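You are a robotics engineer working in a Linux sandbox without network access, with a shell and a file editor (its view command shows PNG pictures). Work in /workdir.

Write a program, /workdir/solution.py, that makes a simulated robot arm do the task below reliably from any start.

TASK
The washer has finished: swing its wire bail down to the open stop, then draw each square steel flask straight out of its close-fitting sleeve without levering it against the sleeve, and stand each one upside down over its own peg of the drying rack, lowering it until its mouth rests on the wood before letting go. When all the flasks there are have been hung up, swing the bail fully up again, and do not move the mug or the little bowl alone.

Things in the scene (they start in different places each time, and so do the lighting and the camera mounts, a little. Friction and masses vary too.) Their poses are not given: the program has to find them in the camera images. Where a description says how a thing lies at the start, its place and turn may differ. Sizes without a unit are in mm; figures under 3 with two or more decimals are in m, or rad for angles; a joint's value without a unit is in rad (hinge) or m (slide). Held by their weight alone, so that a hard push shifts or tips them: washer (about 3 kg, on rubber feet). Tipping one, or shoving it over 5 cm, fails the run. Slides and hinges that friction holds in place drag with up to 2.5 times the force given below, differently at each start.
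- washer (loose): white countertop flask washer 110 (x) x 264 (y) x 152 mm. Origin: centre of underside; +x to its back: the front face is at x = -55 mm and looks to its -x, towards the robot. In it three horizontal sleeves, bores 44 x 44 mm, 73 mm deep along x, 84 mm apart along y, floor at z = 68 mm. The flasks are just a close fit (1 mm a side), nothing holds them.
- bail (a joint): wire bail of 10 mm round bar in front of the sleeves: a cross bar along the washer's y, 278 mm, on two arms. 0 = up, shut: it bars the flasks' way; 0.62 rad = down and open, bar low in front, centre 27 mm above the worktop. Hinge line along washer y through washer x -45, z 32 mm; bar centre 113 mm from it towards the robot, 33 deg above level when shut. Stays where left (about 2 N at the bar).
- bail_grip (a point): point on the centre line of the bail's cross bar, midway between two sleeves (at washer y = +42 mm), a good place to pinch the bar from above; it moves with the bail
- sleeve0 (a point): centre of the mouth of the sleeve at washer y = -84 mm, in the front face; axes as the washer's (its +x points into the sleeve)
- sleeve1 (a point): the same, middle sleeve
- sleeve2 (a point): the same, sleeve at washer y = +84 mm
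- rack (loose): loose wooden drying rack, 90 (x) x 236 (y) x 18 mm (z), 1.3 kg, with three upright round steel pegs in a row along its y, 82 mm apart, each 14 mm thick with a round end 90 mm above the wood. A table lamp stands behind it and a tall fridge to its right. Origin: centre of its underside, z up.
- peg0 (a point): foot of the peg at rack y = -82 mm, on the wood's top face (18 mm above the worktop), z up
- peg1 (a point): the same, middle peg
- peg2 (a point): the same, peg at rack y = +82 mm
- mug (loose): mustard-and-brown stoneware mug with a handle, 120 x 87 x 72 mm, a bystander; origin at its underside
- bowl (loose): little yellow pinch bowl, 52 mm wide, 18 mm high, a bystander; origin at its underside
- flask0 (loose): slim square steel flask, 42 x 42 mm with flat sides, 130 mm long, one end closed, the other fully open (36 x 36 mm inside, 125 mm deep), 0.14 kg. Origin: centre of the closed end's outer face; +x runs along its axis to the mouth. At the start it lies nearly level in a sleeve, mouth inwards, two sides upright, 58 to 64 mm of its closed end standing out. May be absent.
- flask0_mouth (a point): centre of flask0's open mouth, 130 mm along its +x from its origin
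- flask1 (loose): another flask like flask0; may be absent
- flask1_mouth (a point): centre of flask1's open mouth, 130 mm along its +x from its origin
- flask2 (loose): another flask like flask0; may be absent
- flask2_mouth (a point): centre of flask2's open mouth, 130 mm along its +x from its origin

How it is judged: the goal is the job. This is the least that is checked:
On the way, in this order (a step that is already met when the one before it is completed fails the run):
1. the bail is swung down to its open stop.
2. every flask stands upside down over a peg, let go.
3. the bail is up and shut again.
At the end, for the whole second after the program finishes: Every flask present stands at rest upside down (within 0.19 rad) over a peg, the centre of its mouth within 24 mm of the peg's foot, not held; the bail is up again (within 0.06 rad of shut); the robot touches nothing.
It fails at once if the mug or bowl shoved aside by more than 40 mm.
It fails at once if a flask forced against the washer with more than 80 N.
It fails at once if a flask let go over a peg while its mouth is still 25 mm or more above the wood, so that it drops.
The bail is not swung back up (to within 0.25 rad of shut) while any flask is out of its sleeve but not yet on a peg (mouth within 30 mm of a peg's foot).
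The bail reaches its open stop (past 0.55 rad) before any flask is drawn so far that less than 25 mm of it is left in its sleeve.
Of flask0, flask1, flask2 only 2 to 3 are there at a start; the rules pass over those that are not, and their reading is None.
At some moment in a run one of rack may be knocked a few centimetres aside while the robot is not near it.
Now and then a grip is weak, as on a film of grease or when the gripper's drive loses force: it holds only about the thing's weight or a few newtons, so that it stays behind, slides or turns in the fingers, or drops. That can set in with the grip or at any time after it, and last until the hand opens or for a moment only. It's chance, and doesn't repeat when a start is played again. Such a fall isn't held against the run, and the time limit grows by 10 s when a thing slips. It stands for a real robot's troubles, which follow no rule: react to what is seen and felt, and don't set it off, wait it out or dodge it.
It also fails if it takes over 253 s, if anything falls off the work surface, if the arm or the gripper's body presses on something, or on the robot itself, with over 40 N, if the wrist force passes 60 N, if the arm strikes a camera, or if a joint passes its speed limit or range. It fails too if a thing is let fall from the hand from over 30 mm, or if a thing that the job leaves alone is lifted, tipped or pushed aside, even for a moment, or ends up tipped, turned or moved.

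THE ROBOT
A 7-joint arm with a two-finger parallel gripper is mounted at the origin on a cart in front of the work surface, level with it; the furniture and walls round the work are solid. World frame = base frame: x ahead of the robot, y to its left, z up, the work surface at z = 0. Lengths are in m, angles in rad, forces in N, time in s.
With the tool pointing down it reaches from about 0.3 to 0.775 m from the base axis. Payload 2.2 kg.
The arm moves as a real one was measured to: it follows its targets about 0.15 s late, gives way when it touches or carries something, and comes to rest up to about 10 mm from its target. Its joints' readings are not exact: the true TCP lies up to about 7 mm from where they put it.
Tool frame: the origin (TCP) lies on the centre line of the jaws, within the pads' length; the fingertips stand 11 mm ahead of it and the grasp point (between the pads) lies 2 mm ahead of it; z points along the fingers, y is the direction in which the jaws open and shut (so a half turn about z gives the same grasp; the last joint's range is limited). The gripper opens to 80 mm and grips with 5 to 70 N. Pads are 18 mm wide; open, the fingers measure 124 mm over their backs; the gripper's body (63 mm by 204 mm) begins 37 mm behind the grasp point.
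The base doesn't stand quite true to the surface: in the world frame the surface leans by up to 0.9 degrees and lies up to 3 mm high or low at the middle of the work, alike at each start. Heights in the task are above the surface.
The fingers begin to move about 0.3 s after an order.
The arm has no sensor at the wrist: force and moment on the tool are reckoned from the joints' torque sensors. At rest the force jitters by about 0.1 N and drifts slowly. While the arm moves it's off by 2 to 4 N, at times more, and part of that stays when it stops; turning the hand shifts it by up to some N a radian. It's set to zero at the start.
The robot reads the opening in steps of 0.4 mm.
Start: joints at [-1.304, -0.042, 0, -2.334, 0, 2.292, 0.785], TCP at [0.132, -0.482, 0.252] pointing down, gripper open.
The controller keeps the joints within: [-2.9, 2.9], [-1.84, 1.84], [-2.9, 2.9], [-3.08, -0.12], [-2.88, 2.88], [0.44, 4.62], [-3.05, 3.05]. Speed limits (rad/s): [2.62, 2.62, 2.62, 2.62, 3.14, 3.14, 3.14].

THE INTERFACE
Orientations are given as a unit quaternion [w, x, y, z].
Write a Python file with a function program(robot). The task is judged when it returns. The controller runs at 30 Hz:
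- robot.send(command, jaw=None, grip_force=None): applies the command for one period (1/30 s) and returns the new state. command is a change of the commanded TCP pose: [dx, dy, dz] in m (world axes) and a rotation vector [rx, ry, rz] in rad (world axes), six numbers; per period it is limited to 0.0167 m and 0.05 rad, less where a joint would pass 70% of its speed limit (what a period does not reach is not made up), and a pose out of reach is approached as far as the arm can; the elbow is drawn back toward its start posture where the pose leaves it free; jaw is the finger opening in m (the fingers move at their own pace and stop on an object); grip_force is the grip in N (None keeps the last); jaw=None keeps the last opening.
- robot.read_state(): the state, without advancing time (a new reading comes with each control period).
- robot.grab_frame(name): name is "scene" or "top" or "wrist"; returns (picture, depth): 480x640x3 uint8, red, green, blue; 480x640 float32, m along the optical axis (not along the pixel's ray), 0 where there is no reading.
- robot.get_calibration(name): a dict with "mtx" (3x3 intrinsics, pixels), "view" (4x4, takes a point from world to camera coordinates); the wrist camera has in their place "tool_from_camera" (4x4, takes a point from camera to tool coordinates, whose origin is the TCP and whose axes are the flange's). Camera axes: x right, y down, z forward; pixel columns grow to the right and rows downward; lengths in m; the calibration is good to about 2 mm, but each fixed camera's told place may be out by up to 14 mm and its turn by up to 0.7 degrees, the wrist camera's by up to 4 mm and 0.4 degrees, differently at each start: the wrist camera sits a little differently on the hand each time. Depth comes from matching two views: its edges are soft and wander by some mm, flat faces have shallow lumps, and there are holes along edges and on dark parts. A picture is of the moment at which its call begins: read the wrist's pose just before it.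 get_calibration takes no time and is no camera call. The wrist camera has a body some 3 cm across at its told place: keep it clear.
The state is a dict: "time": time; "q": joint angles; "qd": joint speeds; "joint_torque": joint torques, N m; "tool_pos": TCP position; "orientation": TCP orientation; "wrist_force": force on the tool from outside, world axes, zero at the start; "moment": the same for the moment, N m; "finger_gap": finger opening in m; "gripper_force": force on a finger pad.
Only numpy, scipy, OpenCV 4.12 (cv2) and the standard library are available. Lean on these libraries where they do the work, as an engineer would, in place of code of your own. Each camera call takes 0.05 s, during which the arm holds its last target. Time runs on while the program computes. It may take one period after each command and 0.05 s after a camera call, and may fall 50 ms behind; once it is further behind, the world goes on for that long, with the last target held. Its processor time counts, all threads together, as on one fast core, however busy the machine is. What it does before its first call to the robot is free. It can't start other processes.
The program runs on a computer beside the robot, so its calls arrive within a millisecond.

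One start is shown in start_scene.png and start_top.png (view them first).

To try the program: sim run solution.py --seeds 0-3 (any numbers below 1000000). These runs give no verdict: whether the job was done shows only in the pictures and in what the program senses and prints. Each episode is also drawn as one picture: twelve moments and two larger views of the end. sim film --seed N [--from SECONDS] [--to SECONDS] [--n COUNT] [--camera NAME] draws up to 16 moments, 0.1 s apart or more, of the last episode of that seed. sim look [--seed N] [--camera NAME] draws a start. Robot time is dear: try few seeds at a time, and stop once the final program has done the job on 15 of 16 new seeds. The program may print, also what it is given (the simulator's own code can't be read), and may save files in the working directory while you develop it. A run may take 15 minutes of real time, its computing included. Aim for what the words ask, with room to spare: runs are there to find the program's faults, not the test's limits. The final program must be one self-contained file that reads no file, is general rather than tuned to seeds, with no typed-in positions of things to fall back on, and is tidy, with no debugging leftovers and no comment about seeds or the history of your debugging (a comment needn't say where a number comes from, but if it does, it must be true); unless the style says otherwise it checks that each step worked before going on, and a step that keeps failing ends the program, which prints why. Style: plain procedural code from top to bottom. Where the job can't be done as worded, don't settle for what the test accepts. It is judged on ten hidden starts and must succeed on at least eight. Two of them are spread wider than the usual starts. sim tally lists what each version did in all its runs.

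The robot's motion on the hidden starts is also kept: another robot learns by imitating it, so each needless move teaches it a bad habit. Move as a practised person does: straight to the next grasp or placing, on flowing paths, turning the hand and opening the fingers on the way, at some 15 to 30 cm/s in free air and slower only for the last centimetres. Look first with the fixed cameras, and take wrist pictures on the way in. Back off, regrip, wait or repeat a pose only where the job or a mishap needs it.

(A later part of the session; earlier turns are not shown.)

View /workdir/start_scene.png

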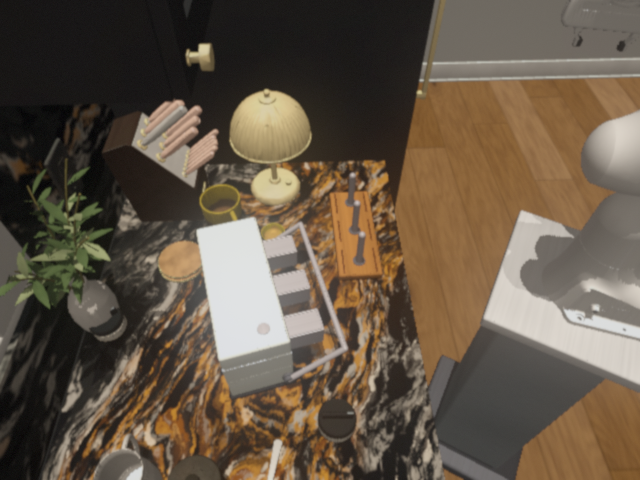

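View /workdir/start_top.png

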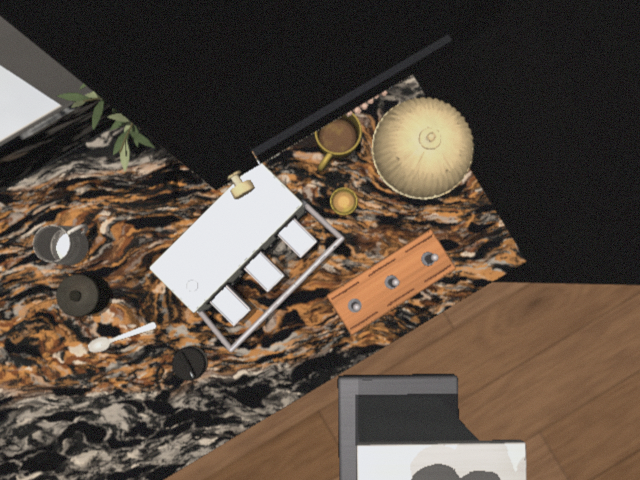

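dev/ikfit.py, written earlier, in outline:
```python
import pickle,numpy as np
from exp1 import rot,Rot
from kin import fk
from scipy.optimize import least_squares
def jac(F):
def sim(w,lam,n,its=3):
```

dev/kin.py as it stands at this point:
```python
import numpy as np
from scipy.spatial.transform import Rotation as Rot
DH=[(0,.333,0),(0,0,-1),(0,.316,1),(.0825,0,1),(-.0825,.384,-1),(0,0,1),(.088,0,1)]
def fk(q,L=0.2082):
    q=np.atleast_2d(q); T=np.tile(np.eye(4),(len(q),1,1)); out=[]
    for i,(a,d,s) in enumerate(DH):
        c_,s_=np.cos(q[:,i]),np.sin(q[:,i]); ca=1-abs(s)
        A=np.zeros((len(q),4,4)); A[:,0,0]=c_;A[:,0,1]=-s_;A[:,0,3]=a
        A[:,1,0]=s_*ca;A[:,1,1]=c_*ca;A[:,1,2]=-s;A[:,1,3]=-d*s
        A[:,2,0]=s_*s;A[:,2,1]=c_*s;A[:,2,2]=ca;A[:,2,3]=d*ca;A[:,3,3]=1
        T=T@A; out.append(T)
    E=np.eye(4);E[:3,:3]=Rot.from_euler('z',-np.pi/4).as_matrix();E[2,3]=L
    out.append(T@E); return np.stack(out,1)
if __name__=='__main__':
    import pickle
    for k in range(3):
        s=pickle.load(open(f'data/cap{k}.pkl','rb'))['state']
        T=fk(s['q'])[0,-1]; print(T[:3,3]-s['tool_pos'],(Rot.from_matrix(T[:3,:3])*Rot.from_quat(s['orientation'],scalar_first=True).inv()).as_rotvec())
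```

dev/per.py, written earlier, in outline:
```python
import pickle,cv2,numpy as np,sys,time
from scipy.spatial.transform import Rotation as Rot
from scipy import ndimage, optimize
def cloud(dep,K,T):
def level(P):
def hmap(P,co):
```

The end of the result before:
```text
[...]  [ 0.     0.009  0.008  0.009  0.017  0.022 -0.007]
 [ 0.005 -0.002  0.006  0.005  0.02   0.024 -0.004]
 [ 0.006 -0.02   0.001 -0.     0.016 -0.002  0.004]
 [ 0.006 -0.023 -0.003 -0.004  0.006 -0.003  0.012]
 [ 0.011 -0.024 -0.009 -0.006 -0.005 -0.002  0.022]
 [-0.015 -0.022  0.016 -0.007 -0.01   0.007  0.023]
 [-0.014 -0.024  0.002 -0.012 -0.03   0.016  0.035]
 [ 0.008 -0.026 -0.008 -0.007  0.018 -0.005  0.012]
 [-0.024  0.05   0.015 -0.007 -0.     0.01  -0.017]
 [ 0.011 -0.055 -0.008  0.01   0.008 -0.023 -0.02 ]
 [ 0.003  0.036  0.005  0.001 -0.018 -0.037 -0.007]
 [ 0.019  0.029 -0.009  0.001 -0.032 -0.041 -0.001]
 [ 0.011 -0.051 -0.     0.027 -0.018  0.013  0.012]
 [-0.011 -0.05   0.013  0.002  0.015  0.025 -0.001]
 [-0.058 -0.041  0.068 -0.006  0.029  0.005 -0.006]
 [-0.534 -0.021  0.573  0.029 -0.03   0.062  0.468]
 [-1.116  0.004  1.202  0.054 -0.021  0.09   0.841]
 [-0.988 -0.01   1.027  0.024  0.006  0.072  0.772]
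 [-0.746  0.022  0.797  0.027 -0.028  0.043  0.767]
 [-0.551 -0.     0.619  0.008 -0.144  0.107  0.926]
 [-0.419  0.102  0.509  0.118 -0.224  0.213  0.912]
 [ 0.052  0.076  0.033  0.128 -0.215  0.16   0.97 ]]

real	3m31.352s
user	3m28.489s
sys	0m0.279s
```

```bash
cd /workdir; cat > dev/ikfit2.py <<'E'
from ikfit import *
from multiprocessing import Pool
import itertools
def ev(a):
    nm,k,lam,its=a
    w={'q3':[0,0,1,0,0,0,0],'no1':[0,1,1,1,1,1,1],'q35':[0,0,1,0,1,0,0],'q234':[0,1,1,1,0,0,0],'mid':[0,1,1,1,1,1,0]}[nm]
    n=640;S=sim(np.array(w)*k,lam,n,its); b=[]
    for lag in (.14,.17,.2,.23):
        r=(np.array([np.interp(t[:n]-lag,t[:n],S[:,j]) for j in range(7)]).T-Q[:n]); b.append((np.sqrt((r**2).mean()),lag))
    return min(b),a
with Pool(4) as p: R=p.map(ev,list(itertools.product(['q3','no1','q35','q234','mid'],[.012,.0167,.02,.025,.033],[.003,.01,.03,.05,.1],[1,3,6])))
for r in sorted(R)[:20]: print(r)
E
time OMP_NUM_THREADS=1 python3 dev/ikfit2.py
```

```text
((np.float64(0.02434232112813808), 0.23), ('mid', 0.02, 0.003, 3))
((np.float64(0.024342333457243043), 0.23), ('mid', 0.02, 0.003, 6))
((np.float64(0.024796586748355633), 0.23), ('mid', 0.02, 0.01, 6))
((np.float64(0.024799086171973076), 0.23), ('mid', 0.02, 0.01, 3))
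((np.float64(0.029151333282061893), 0.23), ('mid', 0.02, 0.03, 6))
((np.float64(0.031550806273122824), 0.23), ('q35', 0.025, 0.05, 6))
((np.float64(0.03254482839832876), 0.23), ('mid', 0.02, 0.03, 3))
((np.float64(0.033723353432667545), 0.2), ('q35', 0.025, 0.03, 6))
((np.float64(0.034367667874710815), 0.2), ('q35', 0.025, 0.03, 3))
((np.float64(0.03715262643874782), 0.2), ('q35', 0.025, 0.01, 6))
((np.float64(0.03723064157120695), 0.2), ('q35', 0.025, 0.01, 3))
((np.float64(0.038194187610231106), 0.2), ('q35', 0.025, 0.003, 6))
((np.float64(0.03819544149621615), 0.2), ('q35', 0.025, 0.003, 3))
((np.float64(0.03926384085799884), 0.2), ('q35', 0.02, 0.03, 3))
((np.float64(0.03983646741942464), 0.23), ('mid', 0.02, 0.05, 6))
((np.float64(0.04235281667319984), 0.2), ('q35', 0.02, 0.01, 3))
((np.float64(0.042383674733735124), 0.2), ('q35', 0.02, 0.003, 6))
((np.float64(0.04238421268273045), 0.2), ('q35', 0.02, 0.003, 3))
((np.float64(0.04240354835677079), 0.2), ('q35', 0.02, 0.01, 6))
((np.float64(0.04328092262979533), 0.2), ('q35', 0.02, 0.03, 6))

real	2m18.395s
user	8m45.530s
sys	0m0.534s
```

```bash
cd /workdir; cat > dev/explore.py <<'E'
import numpy as np,pickle,sys
from kin import fk
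from scipy.spatial.transform import Rotation as Rot
from scipy.interpolate import BSpline
np.set_printoptions(precision=2,suppress=True,linewidth=220)
home=np.array([-1.304,-0.042,0,-2.334,0,2.292,0.785]);W=np.array([0,1,1,1,1,1,0])
lo=np.array([-2.9,-1.84,-2.9,-3.08,-2.88,.44,-3.05]);hi=np.array([2.9,1.84,2.9,-.12,2.88,4.62,3.05])
def rot(p): return Rot.from_euler('ZYX',p[...,3:]*[1,-1,1]).as_matrix()*[1,-1,-1]
def roll(q,path,T):
    M=path.shape[1]; out=[q];sig=[]
    for i in range(1,M):
        R=rot(path[:,i])
        for it in range(2):
            F=fk(q); z=F[:,:7,:3,2]; J=np.concatenate([np.cross(z,F[:,7:,:3,3]-F[:,:7,:3,3]),z],2).transpose(0,2,1)
            E=R@F[:,7,:3,:3].transpose(0,2,1)
            e=np.c_[path[:,i,:3]-F[:,7,:3,3],.5*(E[:,[2,0,1],[1,2,0]]-E[:,[1,2,0],[2,0,1]])]
            n=(it==0)*W*(home-q)*.6*T/M
            A=J@J.transpose(0,2,1)
            q=np.clip(q+n+(J.transpose(0,2,1)@np.linalg.solve(A+1e-4*np.eye(6),e[...,None]-J@n[...,None]))[...,0],lo,hi)
        out.append(q);sig.append(np.sqrt(np.linalg.eigvalsh(A)[:,0]))
    return np.stack(out,1),np.stack(sig,1).min(1)
def spl(c,M=40):
    c=np.stack(c,0);n=len(c);k=min(2,n-1)
    return BSpline(np.r_[[0]*k,np.linspace(0,1,n-k+1),[1]*k],c,k)(np.linspace(0,1,M)).transpose(1,0,2)
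def need(Q,path):
    d=np.diff(path,axis=1)
    a=np.maximum(np.linalg.norm(d[...,:3],axis=2)/.25,np.linalg.norm(d[...,3:],axis=2)/1.2)
    return np.maximum(a,(abs(np.diff(Q,axis=1))/1.3).max(2)).sum(1)
L=pickle.load(open('data/layouts.pkl','rb'))
TH=[0,10,20,30,40,50,60];PS=[60,80,100,120,140,160,180,200]
res=[]
for w,r in L:
  for sy,py in ((-.084,-.082),(0,0),(.084,.082)):
    th,ps=[np.radians(x).ravel() for x in np.meshgrid(TH,PS,indexing='ij')];N=len(th);a=w[2];o=np.ones(N)
    def wp(x,y,z,p,dy=0): return np.c_[o*(w[0]+x*np.cos(a)-y*np.sin(a)),o*(w[1]+x*np.sin(a)+y*np.cos(a)),o*z,a+o*dy,o*p,o*0]
    q=np.tile([.6,0.1,0,-2.4,0,2.5,.785],(N,1)); s=wp(-.158,.04,.045,.15)
    Q,_=roll(q,spl([s,s],10),3)
    g=wp(-.095,sy,.09,th); p=spl([s,wp(-.165,.04,.13,.15),wp(-.095-.06*np.sin(th),sy,.09+.06*np.cos(th),th),g]);Q,s0=roll(Q[:,-1],p,2);t0=need(Q,p)
    Q,_=roll(Q[:,-1],spl([g,g],5),1)
    d=wp(-.175,sy,.09,th);p=spl([g,d]);Q,s1=roll(Q[:,-1],p,1.5);t1=need(Q,p)
    pg=np.array(r[:2])+py*np.array([-np.sin(r[2]),np.cos(r[2])])
    e=np.c_[o*pg[0],o*pg[1],o*.24,ps,th-np.pi/2,o*0]
    p=spl([d,wp(-.18,sy,.18,th),e+[0,0,.02,0,0,0],e]);Q,s2=roll(Q[:,-1],p,3);t2=need(Q,p)
    f=e-[0,0,.11,0,0,0];p=spl([e,f]);Q,s3=roll(Q[:,-1],p,2.5);t3=need(Q,p);qf=Q[:,-1]
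    g=wp(-.095,sy+.084*(sy<.01),.09,th);p=spl([f,f+[0,0,.08,0,0,0],wp(-.095-.1*np.sin(th),sy+.084*(sy<.01),.09+.1*np.cos(th),th),g]);Q,s4=roll(Q[:,-1],p,3);t4=need(Q,p)
    res.append([t0,t1,t2,t3,t4,s0,s1,s2,s3,s4,np.minimum(qf-lo,hi-qf).min(1),abs(Q[:,-1,4])])
res=np.array(res).reshape(len(res),-1,len(TH),len(PS))
for i,n in enumerate('t_app t_draw t_carry t_low t_back s_app s_draw s_carry s_low s_back margin q5back'.split()):
    f=100 if n[0]=='s' else 1
    print(n,'median | worst'); print(np.c_[TH,np.median(res[:,i],0)*f,np.zeros(len(TH)),(res[:,i].max(0) if n[0] in 'tq' else res[:,i].min(0))*f])
E
time OMP_NUM_THREADS=1 python3 dev/explore.py
```

```text
t_app median | worst
[[ 0.    0.75  0.75  0.75  0.75  0.75  0.75  0.75  0.75  0.    0.94  0.94  0.94  0.94  0.94  0.94  0.94  0.94]
 [10.    0.74  0.74  0.74  0.74  0.74  0.74  0.74  0.74  0.    0.93  0.93  0.93  0.93  0.93  0.93  0.93  0.93]
 [20.    0.73  0.73  0.73  0.73  0.73  0.73  0.73  0.73  0.    0.92  0.92  0.92  0.92  0.92  0.92  0.92  0.92]
 [30.    0.99  0.99  0.99  0.99  0.99  0.99  0.99  0.99  0.    2.35  2.35  2.35  2.35  2.35  2.35  2.35  2.35]
 [40.    1.25  1.25  1.25  1.25  1.25  1.25  1.25  1.25  0.    3.18  3.18  3.18  3.18  3.18  3.18  3.18  3.18]
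 [50.    1.38  1.38  1.38  1.38  1.38  1.38  1.38  1.38  0.    3.57  3.57  3.57  3.57  3.57  3.57  3.57  3.57]
 [60.    1.49  1.49  1.49  1.49  1.49  1.49  1.49  1.49  0.    3.17  3.17  3.17  3.17  3.17  3.17  3.17  3.17]]
t_draw median | worst
[[ 0.    0.32  0.32  0.32  0.32  0.32  0.32  0.32  0.32  0.    0.32  0.32  0.32  0.32  0.32  0.32  0.32  0.32]
 [10.    0.32  0.32  0.32  0.32  0.32  0.32  0.32  0.32  0.    0.33  0.33  0.33  0.33  0.33  0.33  0.33  0.33]
 [20.    0.32  0.32  0.32  0.32  0.32  0.32  0.32  0.32  0.    0.46  0.46  0.46  0.46  0.46  0.46  0.46  0.46]
 [30.    0.32  0.32  0.32  0.32  0.32  0.32  0.32  0.32  0.    0.52  0.52  0.52  0.52  0.52  0.52  0.52  0.52]
 [40.    0.32  0.32  0.32  0.32  0.32  0.32  0.32  0.32  0.    0.68  0.68  0.68  0.68  0.68  0.68  0.68  0.68]
 [50.    0.32  0.32  0.32  0.32  0.32  0.32  0.32  0.32  0.    0.59  0.59  0.59  0.59  0.59  0.59  0.59  0.59]
 [60.    0.32  0.32  0.32  0.32  0.32  0.32  0.32  0.32  0.    0.5   0.5   0.5   0.5   0.5   0.5   0.5   0.5 ]]
t_carry median | worst
[[ 0.    1.7   1.76  1.88  2.05  2.31  2.67  3.07  3.4   0.    1.83  1.93  2.08  2.28  2.6   2.99  3.34  3.73]
 [10.    1.75  1.8   1.91  2.09  2.37  2.76  3.19  3.53  0.    1.86  1.96  2.13  2.36  2.71  3.14  3.55  3.91]
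 [20.    1.81  1.86  1.96  2.15  2.44  2.87  3.36  3.93  0.    3.45  3.44  3.46  3.71  4.06  4.31  4.96  6.26]
 [30.    2.55  2.55  2.58  2.76  3.14  3.53  3.87  4.23  0.    5.22  3.56  6.8   4.53  8.07  4.69  5.13  6.03]
 [40.    2.72  2.75  2.83  3.16  3.4   3.73  4.04  4.84  0.    3.63  3.6   4.21  4.86  4.94  5.72  6.41  8.1 ]
 [50.    3.06  3.02  3.15  3.32  3.5   3.69  4.27  5.09  0.    6.14  5.57  3.82  3.95  4.1   4.44 11.22  7.2 ]
 [60.    2.97  3.03  3.04  3.14  3.32  3.55  3.82  4.21  0.    4.27  3.89  4.47  3.5   3.65  4.05  4.17  4.89]]
t_low median | worst
[[ 0.    0.44  0.44  0.44  0.44  0.44  0.44  0.44  1.48  0.    0.44  0.44  0.44  0.44  0.44  0.44  1.04  1.97]
 [10.    0.44  0.44  0.44  0.44  0.44  0.44  0.44  0.83  0.    0.44  0.44  0.44  0.44  0.44  0.44  0.62  1.81]
 [20.    0.44  0.44  0.44  0.44  0.44  0.44  0.44  0.61  0.    0.44  0.44  0.44  0.44  0.56  0.62  0.65  1.89]
 [30.    0.44  0.44  0.44  0.44  0.44  0.45  0.46  0.54  0.   22.24  0.48  0.49  0.94  0.98  0.95  1.43  2.39]
 [40.    0.45  0.46  0.45  0.48  0.69  0.61  0.52  0.55  0.    0.5   0.51  0.59  0.91  1.05  1.11  1.54  2.17]
 [50.    0.44  0.44  0.44  0.48  0.6   1.12  0.93  0.73  0.   13.74  0.54  0.88  0.9   1.02  1.26  1.45  3.06]
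 [60.    0.44  0.44  0.44  0.48  0.55  0.76  1.26  1.    0.    0.58  0.57  0.85  0.88  0.88  1.12  1.65  2.56]]
t_back median | worst
[[ 0.    1.81  1.86  1.97  2.13  2.38  2.72  3.14  3.69  0.    1.98  2.    2.14  2.35  2.66  3.04  3.64  4.23]
 [10.    1.82  1.88  1.99  2.14  2.45  2.84  3.28  3.69  0.    1.97  2.    2.16  2.41  2.78  3.2   3.59  4.23]
 [20.    1.89  1.94  2.03  2.26  2.61  3.04  3.49  3.61  0.    2.35  2.36  2.5   2.69  3.1   3.57  4.23  4.76]
 [30.    2.27  2.21  2.28  2.5   2.88  3.3   3.86  3.91  0.    6.02  3.44  3.72  3.87  3.89  4.41  6.39  7.38]
 [40.    2.66  2.73  2.68  2.74  3.11  3.83  4.09  4.05  0.    4.15  3.77  4.    3.89  4.41  5.66  5.68  6.68]
 [50.    2.85  2.72  2.72  2.82  3.04  4.61  4.5   4.53  0.    4.28  5.73  4.45  4.95  5.35  5.92  6.38  7.2 ]
 [60.    2.88  2.8   2.81  2.88  3.04  3.5   4.35  4.39  0.    5.1   5.38  4.38  4.69  5.    4.79  6.36  8.74]]
s_app median | worst
[[ 0.   16.93 16.93 16.93 16.93 16.93 16.93 16.93 16.93  0.   11.82 11.82 11.82 11.82 11.82 11.82 11.82 11.82]
 [10.   16.67 16.67 16.67 16.67 16.67 16.67 16.67 16.67  0.   10.77 10.77 10.77 10.77 10.77 10.77 10.77 10.77]
 [20.   11.56 11.56 11.56 11.56 11.56 11.56 11.56 11.56  0.    3.95  3.95  3.95  3.95  3.95  3.95  3.95  3.95]
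 [30.    6.92  6.92  6.92  6.92  6.92  6.92  6.92  6.92  0.    1.41  1.41  1.41  1.41  1.41  1.41  1.41  1.41]
 [40.    6.19  6.19  6.19  6.19  6.19  6.19  6.19  6.19  0.    0.19  0.19  0.19  0.19  0.19  0.19  0.19  0.19]
 [50.    6.44  6.44  6.44  6.44  6.44  6.44  6.44  6.44  0.    1.16  1.16  1.16  1.16  1.16  1.16  1.16  1.16]
 [60.    6.92  6.92  6.92  6.92  6.92  6.92  6.92  6.92  0.    2.2   2.2   2.2   2.2   2.2   2.2   2.2   2.2 ]]
s_draw median | worst
[[ 0.   20.86 20.86 20.86 20.86 20.86 20.86 20.86 20.86  0.   15.71 15.71 15.71 15.71 15.71 15.71 15.71 15.71]
 [10.   14.39 14.39 14.39 14.39 14.39 14.39 14.39 14.39  0.    4.34  4.34  4.34  4.34  4.34  4.34  4.34  4.34]
 [20.    9.71  9.71  9.71  9.71  9.71  9.71  9.71  9.71  0.    5.35  5.35  5.35  5.35  5.35  5.35  5.35  5.35]
 [30.   12.29 12.29 12.29 12.29 12.29 12.29 12.29 12.29  0.    7.45  7.45  7.45  7.45  7.45  7.45  7.45  7.45]
 [40.   15.16 15.16 15.16 15.16 15.16 15.16 15.16 15.16  0.    8.42  8.42  8.42  8.42  8.42  8.42  8.42  8.42]
 [50.   16.72 16.72 16.72 16.72 16.72 16.72 16.72 16.72  0.    9.72  9.72  9.72  9.72  9.72  9.72  9.72  9.72]
 [60.   18.14 18.14 18.14 18.14 18.14 18.14 18.14 18.14  0.   10.   10.   10.   10.   10.   10.   10.   10.  ]]
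s_carry median | worst
[[ 0.   15.91 18.06 19.28 19.96 20.27 19.08 18.01 16.4   0.    8.77 14.51 16.53 16.53 16.53 15.77 14.15 12.82]
 [10.   13.97 14.55 14.55 14.55 14.55 14.55 14.55 13.65  0.    4.85  4.85  4.85  4.85  4.85  4.85  4.85  4.85]
 [20.    6.07  6.09  6.1   6.12  6.13  6.14  6.14  6.13  0.    0.12  0.11  0.11  0.12  0.14  0.18  0.19  0.17]
 [30.    2.19  1.86  1.95  2.1   2.02  2.1   2.13  2.28  0.    0.53  0.45  0.35  0.16  0.22  0.11  0.11  0.15]
 [40.    1.95  1.99  1.8   1.34  1.94  1.95  1.58  1.38  0.    0.57  0.39  0.12  0.13  0.47  0.31  0.32  0.37]
 [50.    1.87  1.9   2.14  2.43  3.09  3.27  1.97  2.35  0.    0.04  0.06  0.27  0.04  0.11  0.69  0.02  0.11]
 [60.    2.55  3.21  3.95  4.81  5.77  6.69  6.16  7.06  0.    0.25  0.83  0.23  0.34  0.88  1.37  2.39  0.43]]
s_low median | worst
[[ 0.   15.01 18.49 20.85 21.77 20.85 19.31 16.21 10.44  0.    6.41 13.01 17.32 20.11 18.94 15.81 12.45  7.99]
 [10.   15.98 19.08 21.23 21.98 20.86 19.51 18.31 13.24  0.    8.88 14.11 17.94 20.52 18.66 15.91 15.08  9.78]
 [20.   16.97 19.4  21.22 21.75 19.6  17.25 16.08 14.49  0.   11.11 15.24 14.67 11.39  6.71 12.89  9.51  6.34]
 [30.   16.58 18.52 19.15 18.44 14.62 12.64 11.73 13.81  0.    0.3   2.22  7.91  0.88  1.43  2.27  2.73  5.  ]
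 [40.   16.29 17.21 15.47 13.88  7.25  5.8   8.06 10.44  0.    4.83  8.68  8.76  1.11  1.6   1.78  1.76  5.26]
 [50.   15.61 14.4  15.02 14.88  8.08  4.19  2.23  4.29  0.    0.11  5.01  1.63  1.97  1.99  1.75  0.49  0.15]
 [60.   13.19 13.51 14.57 14.83 12.81  4.    1.57  3.34  0.    0.78  7.43  1.66  1.83  2.48  1.61  0.39  0.09]]
s_back median | worst
[[ 0.   14.66 16.6  17.76 18.45 19.06 19.13 16.43  8.99  0.    6.73 13.16 15.63 16.5  16.88 17.16  6.31  0.17]
 [10.   15.77 17.61 18.48 19.14 19.46 19.29 17.68 13.71  0.    9.06 14.21 14.44 14.47 14.02 13.51 11.82  5.7 ]
 [20.   12.23 12.33 12.3  12.32 12.46 12.36 12.3  12.41  0.    5.35  5.58  5.32  5.16  4.97  5.26  6.21  5.89]
 [30.    6.48  6.26  6.7   6.54  6.22  6.36  5.35  4.15  0.    0.29  1.96  1.43  0.97  0.86  1.55  0.08  0.15]
 [40.    3.45  3.18  3.92  4.38  3.73  3.66  3.62  4.4   0.    0.68  0.53  0.44  0.47  0.35  0.35  0.5   1.08]
 [50.    1.95  3.14  5.53  7.47  7.42  5.87  4.57  1.53  0.    0.5   0.11  0.47  0.9   1.56  0.94  1.2   0.11]
 [60.    2.32  4.79  7.32  9.19 10.58  5.91  3.3   2.09  0.    0.53  0.41  1.45  3.4   4.35  1.38  1.62  0.43]]
margin median | worst
[[ 0.    0.72  0.94  0.98  0.77  0.58  0.38  0.02  0.06  0.    0.4   0.75  0.86  0.65  0.46  0.16  0.    0.  ]
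 [10.    0.85  1.05  0.93  0.72  0.56  0.36  0.    0.    0.    0.56  0.87  0.8   0.6   0.42  0.1   0.    0.  ]
 [20.    0.98  1.07  0.87  0.69  0.55  0.37  0.    0.    0.    0.04  0.08  0.17  0.32  0.4   0.1   0.    0.  ]
 [30.    1.1   1.01  0.81  0.66  0.57  0.38  0.03  0.    0.    0.    0.    0.    0.    0.24  0.07  0.    0.  ]
 [40.    1.12  0.94  0.76  0.62  0.62  0.49  0.26  0.25  0.    0.    0.    0.    0.14  0.24  0.09  0.    0.  ]
 [50.    0.89  0.74  0.5   0.59  0.7   0.59  0.43  0.5   0.    0.    0.    0.02  0.33  0.42  0.39  0.    0.  ]
 [60.    0.65  0.39  0.47  0.63  0.79  0.74  0.65  0.57  0.    0.    0.06  0.    0.37  0.42  0.48  0.41  0.27]]
q5back median | worst
[[ 0.    0.08  0.1   0.1   0.08  0.05  0.02  0.05  1.7   0.    0.12  0.14  0.15  0.14  0.11  0.08  0.43  2.03]
 [10.    0.08  0.06  0.07  0.08  0.1   0.13  0.1   1.04  0.    0.22  0.25  0.25  0.23  0.23  0.27  0.25  1.98]
 [20.    0.3   0.27  0.26  0.25  0.35  0.33  0.29  0.62  0.    1.53  1.52  1.52  1.52  1.52  1.52  2.32  2.27]
 [30.    0.69  0.59  0.49  0.51  0.45  0.56  0.5   1.85  0.    2.23  2.24  2.24  2.1   1.94  1.95  1.99  2.01]
 [40.    0.62  1.99  0.57  0.61  0.83  0.92  0.86  0.79  0.    2.69  2.76  2.74  2.76  2.86  2.88  2.87  2.88]
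 [50.    0.48  0.59  0.31  0.28  0.32  2.88  2.86  2.8   0.    2.88  2.88  2.88  2.88  2.88  2.88  2.88  2.88]
 [60.    0.52  0.33  0.29  0.29  0.29  0.48  2.88  0.6   0.    2.88  2.88  2.88  2.88  2.88  2.88  2.88  2.88]]

real	0m25.116s
user	0m24.411s
sys	0m0.356s
```

```bash
cd /workdir; cat > dev/w1.py <<'E'
import pickle,numpy as np,cv2
from per import cloud
from scipy.spatial.transform import Rotation as Rot
log,pics,cal=pickle.load(open('data/exp1.pkl','rb'))
def T_(s):
    T=np.eye(4);T[:3,:3]=Rot.from_quat(s['orientation'],scalar_first=True).as_matrix();T[:3,3]=s['tool_pos'];return T@cal['tool_from_camera']
rows=[]
a=np.radians(36);Rw=Rot.from_euler('z',a).as_matrix()
for k in (2,3,5,10):
    s,(rgb,dep),_,_=pics[k]
    P=cloud(dep,cal['mtx'],T_(s)); ok=dep>0
    im=cv2.applyColorMap(np.clip((P[...,2]+.01)/.18*255,0,255).astype(np.uint8),cv2.COLORMAP_TURBO); im[~ok]=0
    e=cv2.Canny(rgb,100,200)>0; im[e]=im[e]//2+127
    L=(P[ok]-[.563,.36,0])@Rw; c=rgb[ok][:,::-1]
    v=np.zeros((480,640,3),np.uint8); o=np.argsort(L[:,2]); L=L[o]; c=c[o]
    m=(L[:,2]>.03)&(L[:,2]<.17); oy=0 if k<10 else -.24; ox=-.02 if k<10 else -.13
    i=((ox-L[:,0])*2000).astype(int); j=(320-(L[:,1]-oy)*2000).astype(int); m&=(i>=0)&(i<480)&(j>=0)&(j<640); v[i[m],j[m]]=cv2.applyColorMap(np.clip((L[m,2]+.01)/.18*255,0,255).astype(np.uint8),cv2.COLORMAP_TURBO)[:,0]
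    u=np.zeros((480,640,3),np.uint8); i=(400-L[:,2]*2000).astype(int); j=(560+(L[:,0]-ox)*2000).astype(int); m=(i>=0)&(i<480)&(j>=0)&(j<640)&(abs(L[:,1]-oy)<.11); u[i[m],j[m]]=np.maximum(c[m],90)
    rows.append(np.hstack([im,v,u]))
    m=ok&(abs(P[...,2])<.012)
    for t in (.006,.004,.003,.003):
      A=np.c_[P[m][:,:2]-[.45,.25],np.ones(m.sum())]; co=np.linalg.lstsq(A,P[m][:,2],rcond=None)[0]; h=P[...,2]-(P[...,:2]-[.45,.25])@co[:2]-co[2]; m=ok&(abs(h)<t)
    print(k,co,h[m].std())
cv2.imwrite('pics/hm.png',np.vstack(rows))
E
python3 dev/w1.py
```

View /workdir/pics/hm.png

```text
2 [0.02200105 0.00604463 0.00241383] 0.0007831782169767479
3 [0.02177882 0.0065105  0.00202602] 0.0007156300988150963
5 [0.02252895 0.00273227 0.0008423 ] 0.0008088947244389844
10 [ 0.02027854 -0.00145476  0.0005842 ] 0.0008758519929627405
```

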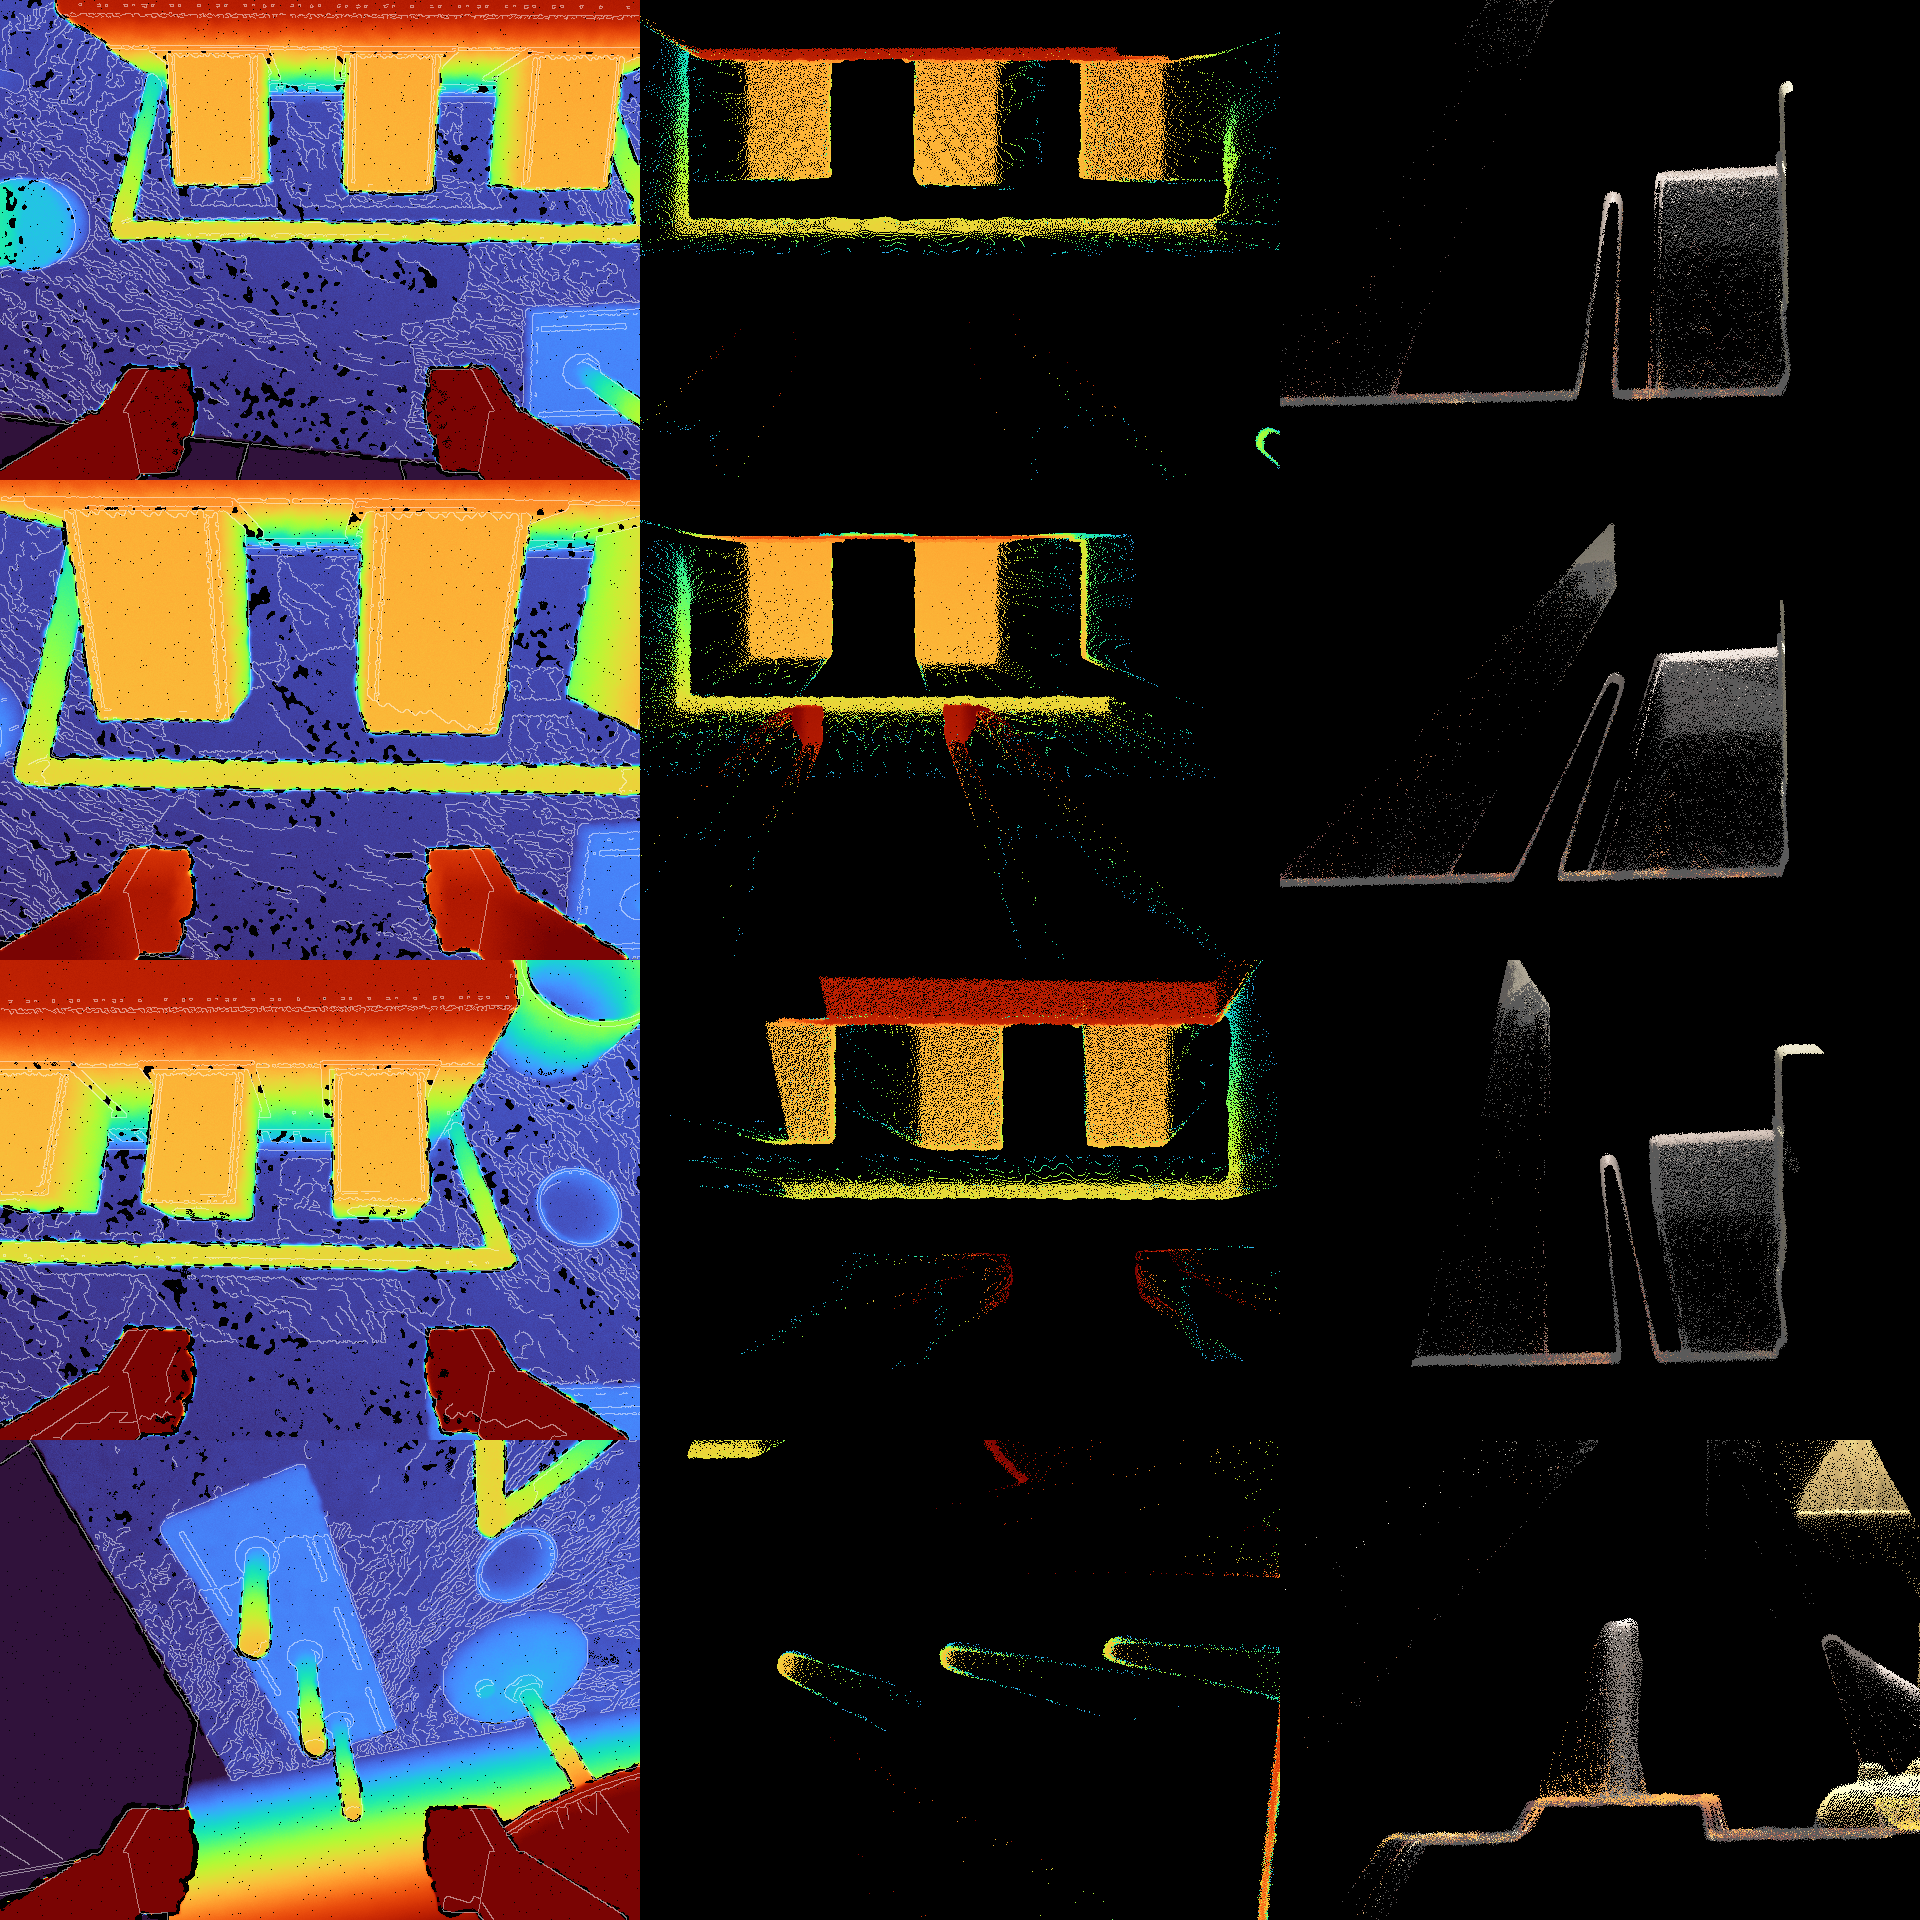

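```bash
cd /workdir; cat > dev/fing.py <<'E'
import pickle,numpy as np,cv2
from per import cloud
np.set_printoptions(precision=1,suppress=True,linewidth=200)
im=np.zeros((900,1500,3),np.uint8)
for k in range(12):
    d=pickle.load(open(f'data/cap{k}.pkl','rb')); c=d['wrist_cal']; dep=d['wrist'][1]
    ok=(cv2.erode(dep,np.ones((3,3)))>0)&(cv2.dilate(dep,np.ones((5,5)))<.13)
    P=cloud(dep,c['mtx'],c['tool_from_camera'])[ok]*1e3
    o=[]
    for s in (1,-1):
        Q=P[P[:,1]*s>0]; tip=np.percentile(Q[:,2],99.5); T=Q[Q[:,2]>tip-12]
        o+= [tip,np.percentile(T[:,1]*s,10),np.percentile(T[:,1]*s,90),np.percentile(T[:,0],80)]
    print(k,np.array(o),'dy',(o[1]-o[5])/2,(o[2]-o[6])/2,c['tool_from_camera'][:3,3]*1e3,c['mtx'][0])
    if k<1:
      for a,b,off,sg in((1,2,(750,250),1),(1,0,(750,650),1)):
        im[np.clip((off[1]-P[:,b]*9).astype(int),0,899),np.clip((off[0]+P[:,a]*9).astype(int),0,1499)]=255
      im[np.clip((250-P[:,2]*9).astype(int),0,899),np.clip((750+P[:,0]*9).astype(int),0,1499)]=(0,255,0)
for x in range(30,1500,90): im[:,x]|=60
for y in (70,160,250,340,430,560,650,740): im[y]|=60
cv2.imwrite('pics/hm.png',im)
E
python3 dev/fing.py
```

View /workdir/pics/hm.png

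```text
0 [ 7.6 42.3 53.2  5.8  7.1 38.4 49.   5.7] dy 1.9869954540464185 2.0954569144430266 [ 75.3   2.9 -81.7] [425.1   0.  317.9]
1 [ 6.3 37.8 49.1  6.9  7.  42.  52.7  6.7] dy -2.098098486091377 -1.8336906652993434 [ 75.3   2.9 -81.7] [425.1   0.  317.9]
2 [ 7.6 41.1 51.6  5.1  8.1 39.  50.3  5. ] dy 1.0400759590154998 0.6374292729106728 [ 75.3   2.9 -81.7] [425.1   0.  317.9]
3 [ 6.3 40.9 52.1  8.6  5.7 39.3 50.3  8.5] dy 0.8142383601700551 0.9359352581845535 [ 75.3   2.9 -81.7] [425.1   0.  317.9]
4 [10.9 40.7 51.4  8.7 10.8 39.5 49.9  8.2] dy 0.588991677125378 0.7813305067690521 [ 75.3   2.9 -81.7] [425.1   0.  317.9]
5 [ 9.3 41.4 52.1 10.7  9.1 38.4 49.5 10.9] dy 1.4989368666631506 1.3235763107352767 [ 75.3   2.9 -81.7] [425.1   0.  317.9]
6 [ 4.3 41.8 52.8  8.5  4.9 38.1 49.   8.1] dy 1.8166735431616132 1.9221763407546533 [ 75.3   2.9 -81.7] [425.1   0.  317.9]
7 [ 6.9 39.5 50.7  8.5  7.  40.7 51.8  8. ] dy -0.6013022916509136 -0.5229500016268496 [ 75.3   2.9 -81.7] [425.1   0.  317.9]
8 [ 6.5 39.2 50.2  7.1  7.5 41.1 51.8  7.3] dy -0.9702917063711354 -0.791893912392652 [ 75.3   2.9 -81.7] [425.1   0.  317.9]
9 [ 6.3 42.1 52.8  8.   6.7 38.1 49.   8.1] dy 2.0073770440568843 1.940941845644204 [ 75.3   2.9 -81.7] [425.1   0.  317.9]
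10 [ 8.8 38.4 49.   5.8  9.5 41.9 52.5  5.4] dy -1.74467626385972 -1.7318363717435972 [ 75.3   2.9 -81.7] [425.1   0.  317.9]
11 [ 8.5 41.6 52.6  4.6  9.4 38.8 49.7  4.5] dy 1.358177995920137 1.4227326447059454 [ 75.3   2.9 -81.7] [425.1   0.  317.9]
```

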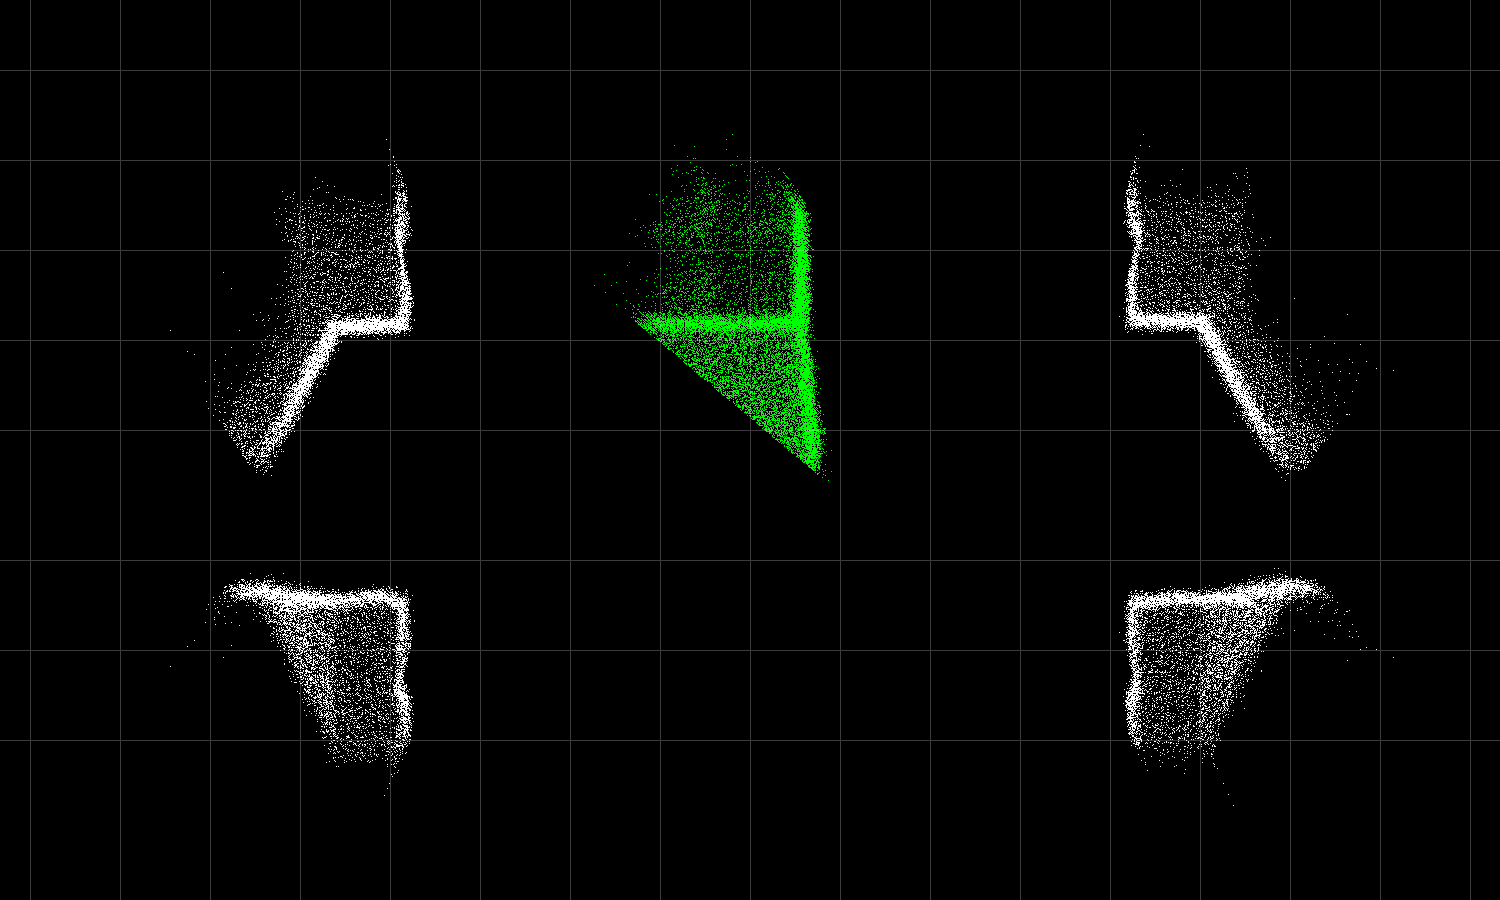

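```bash
cd /workdir; cat > dev/lag.py <<'E'
import pickle,numpy as np
from kin import fk
from per import cloud
log,pics,cal=pickle.load(open('data/exp1.pkl','rb'))
P=np.array([p for p,s in log]);X=np.array([s['tool_pos'] for p,s in log]);t=np.array([s['time'] for p,s in log])
n=215;tt=np.arange(0,t[n],1/600);C=P[np.clip(np.searchsorted(t-1/30,tt+1e-6,side='right')-1,0,None),:3]
from scipy.signal import lfilter
R=[]
for d in np.arange(0,.16,.01):
  for tau in np.arange(.02,.2,.01):
    a=np.exp(-1/600/tau);Y=lfilter([1-a],[1,-a],C-C[0],axis=0)+C[0]
    M=np.array([np.interp(t[:n]-d,tt,Y[:,j]) for j in range(3)]).T; r=X[:n]-M
    R.append((np.diff(r,axis=0).std()*1e3,r.std()*1e3,d,tau))
print(np.array(sorted(R)[:4]),np.array(sorted(R,key=lambda r:r[1])[:4]))
import cv2
o=[]
for k in range(12):
    d=pickle.load(open(f'data/cap{k}.pkl','rb')); c=d['wrist_cal']; dep=d['wrist'][1]
    ok=(cv2.erode(dep,np.ones((3,3)))>0)&(cv2.dilate(dep,np.ones((5,5)))<.13)
    P=cloud(dep,c['mtx'],c['tool_from_camera'])[ok]*1e3
    y=[np.percentile(s*P[s*P[:,1]>0,1],5) for s in (1,-1)]; dy=(y[0]-y[1])/2
    h=abs(P[:,1]-dy)-40.25; m=(h>2)&(h<6); x=np.percentile(P[m,0],85); z=np.median(P[m&(P[:,0]<x-4),2]); x=np.median(P[m&(P[:,2]>z+3)&(P[:,2]<z+12),0])
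    o.append([x,dy,z,np.mean(y)])
print(np.round(o,1),np.mean(o,0),np.std(o,0))
E
python3 dev/lag.py
```

```text
[[0.26551996 3.67890246 0.12       0.06      ]
 [0.26786102 3.68764427 0.11       0.07      ]
 [0.26865268 3.8079374  0.12       0.07      ]
 [0.27126866 3.68007708 0.13       0.05      ]] [[0.28439094 3.66724084 0.15       0.03      ]
 [0.27394785 3.67816928 0.14       0.04      ]
 [0.26551996 3.67890246 0.12       0.06      ]
 [0.27126866 3.68007708 0.13       0.05      ]]
[[  5.8   2.   -8.2  40.4]
 [  6.7  -2.1  -8.1  40. ]
 [  4.8   1.   -6.9  40.1]
 [  8.4   0.8  -8.7  40.2]
 [  8.4   0.6  -3.9  40.3]
 [ 10.5   1.5  -5.3  40.1]
 [  8.1   1.8 -10.1  40.1]
 [  8.   -0.5  -8.2  40.1]
 [  7.1  -0.9  -8.   40.2]
 [  7.9   2.   -8.2  40.2]
 [  5.5  -1.7  -5.5  40.3]
 [  4.4   1.4  -5.7  40.3]] [ 7.12001306  0.50799827 -7.23569281 40.18387393] [1.69744233 1.3905103  1.71028962 0.09763259]
```

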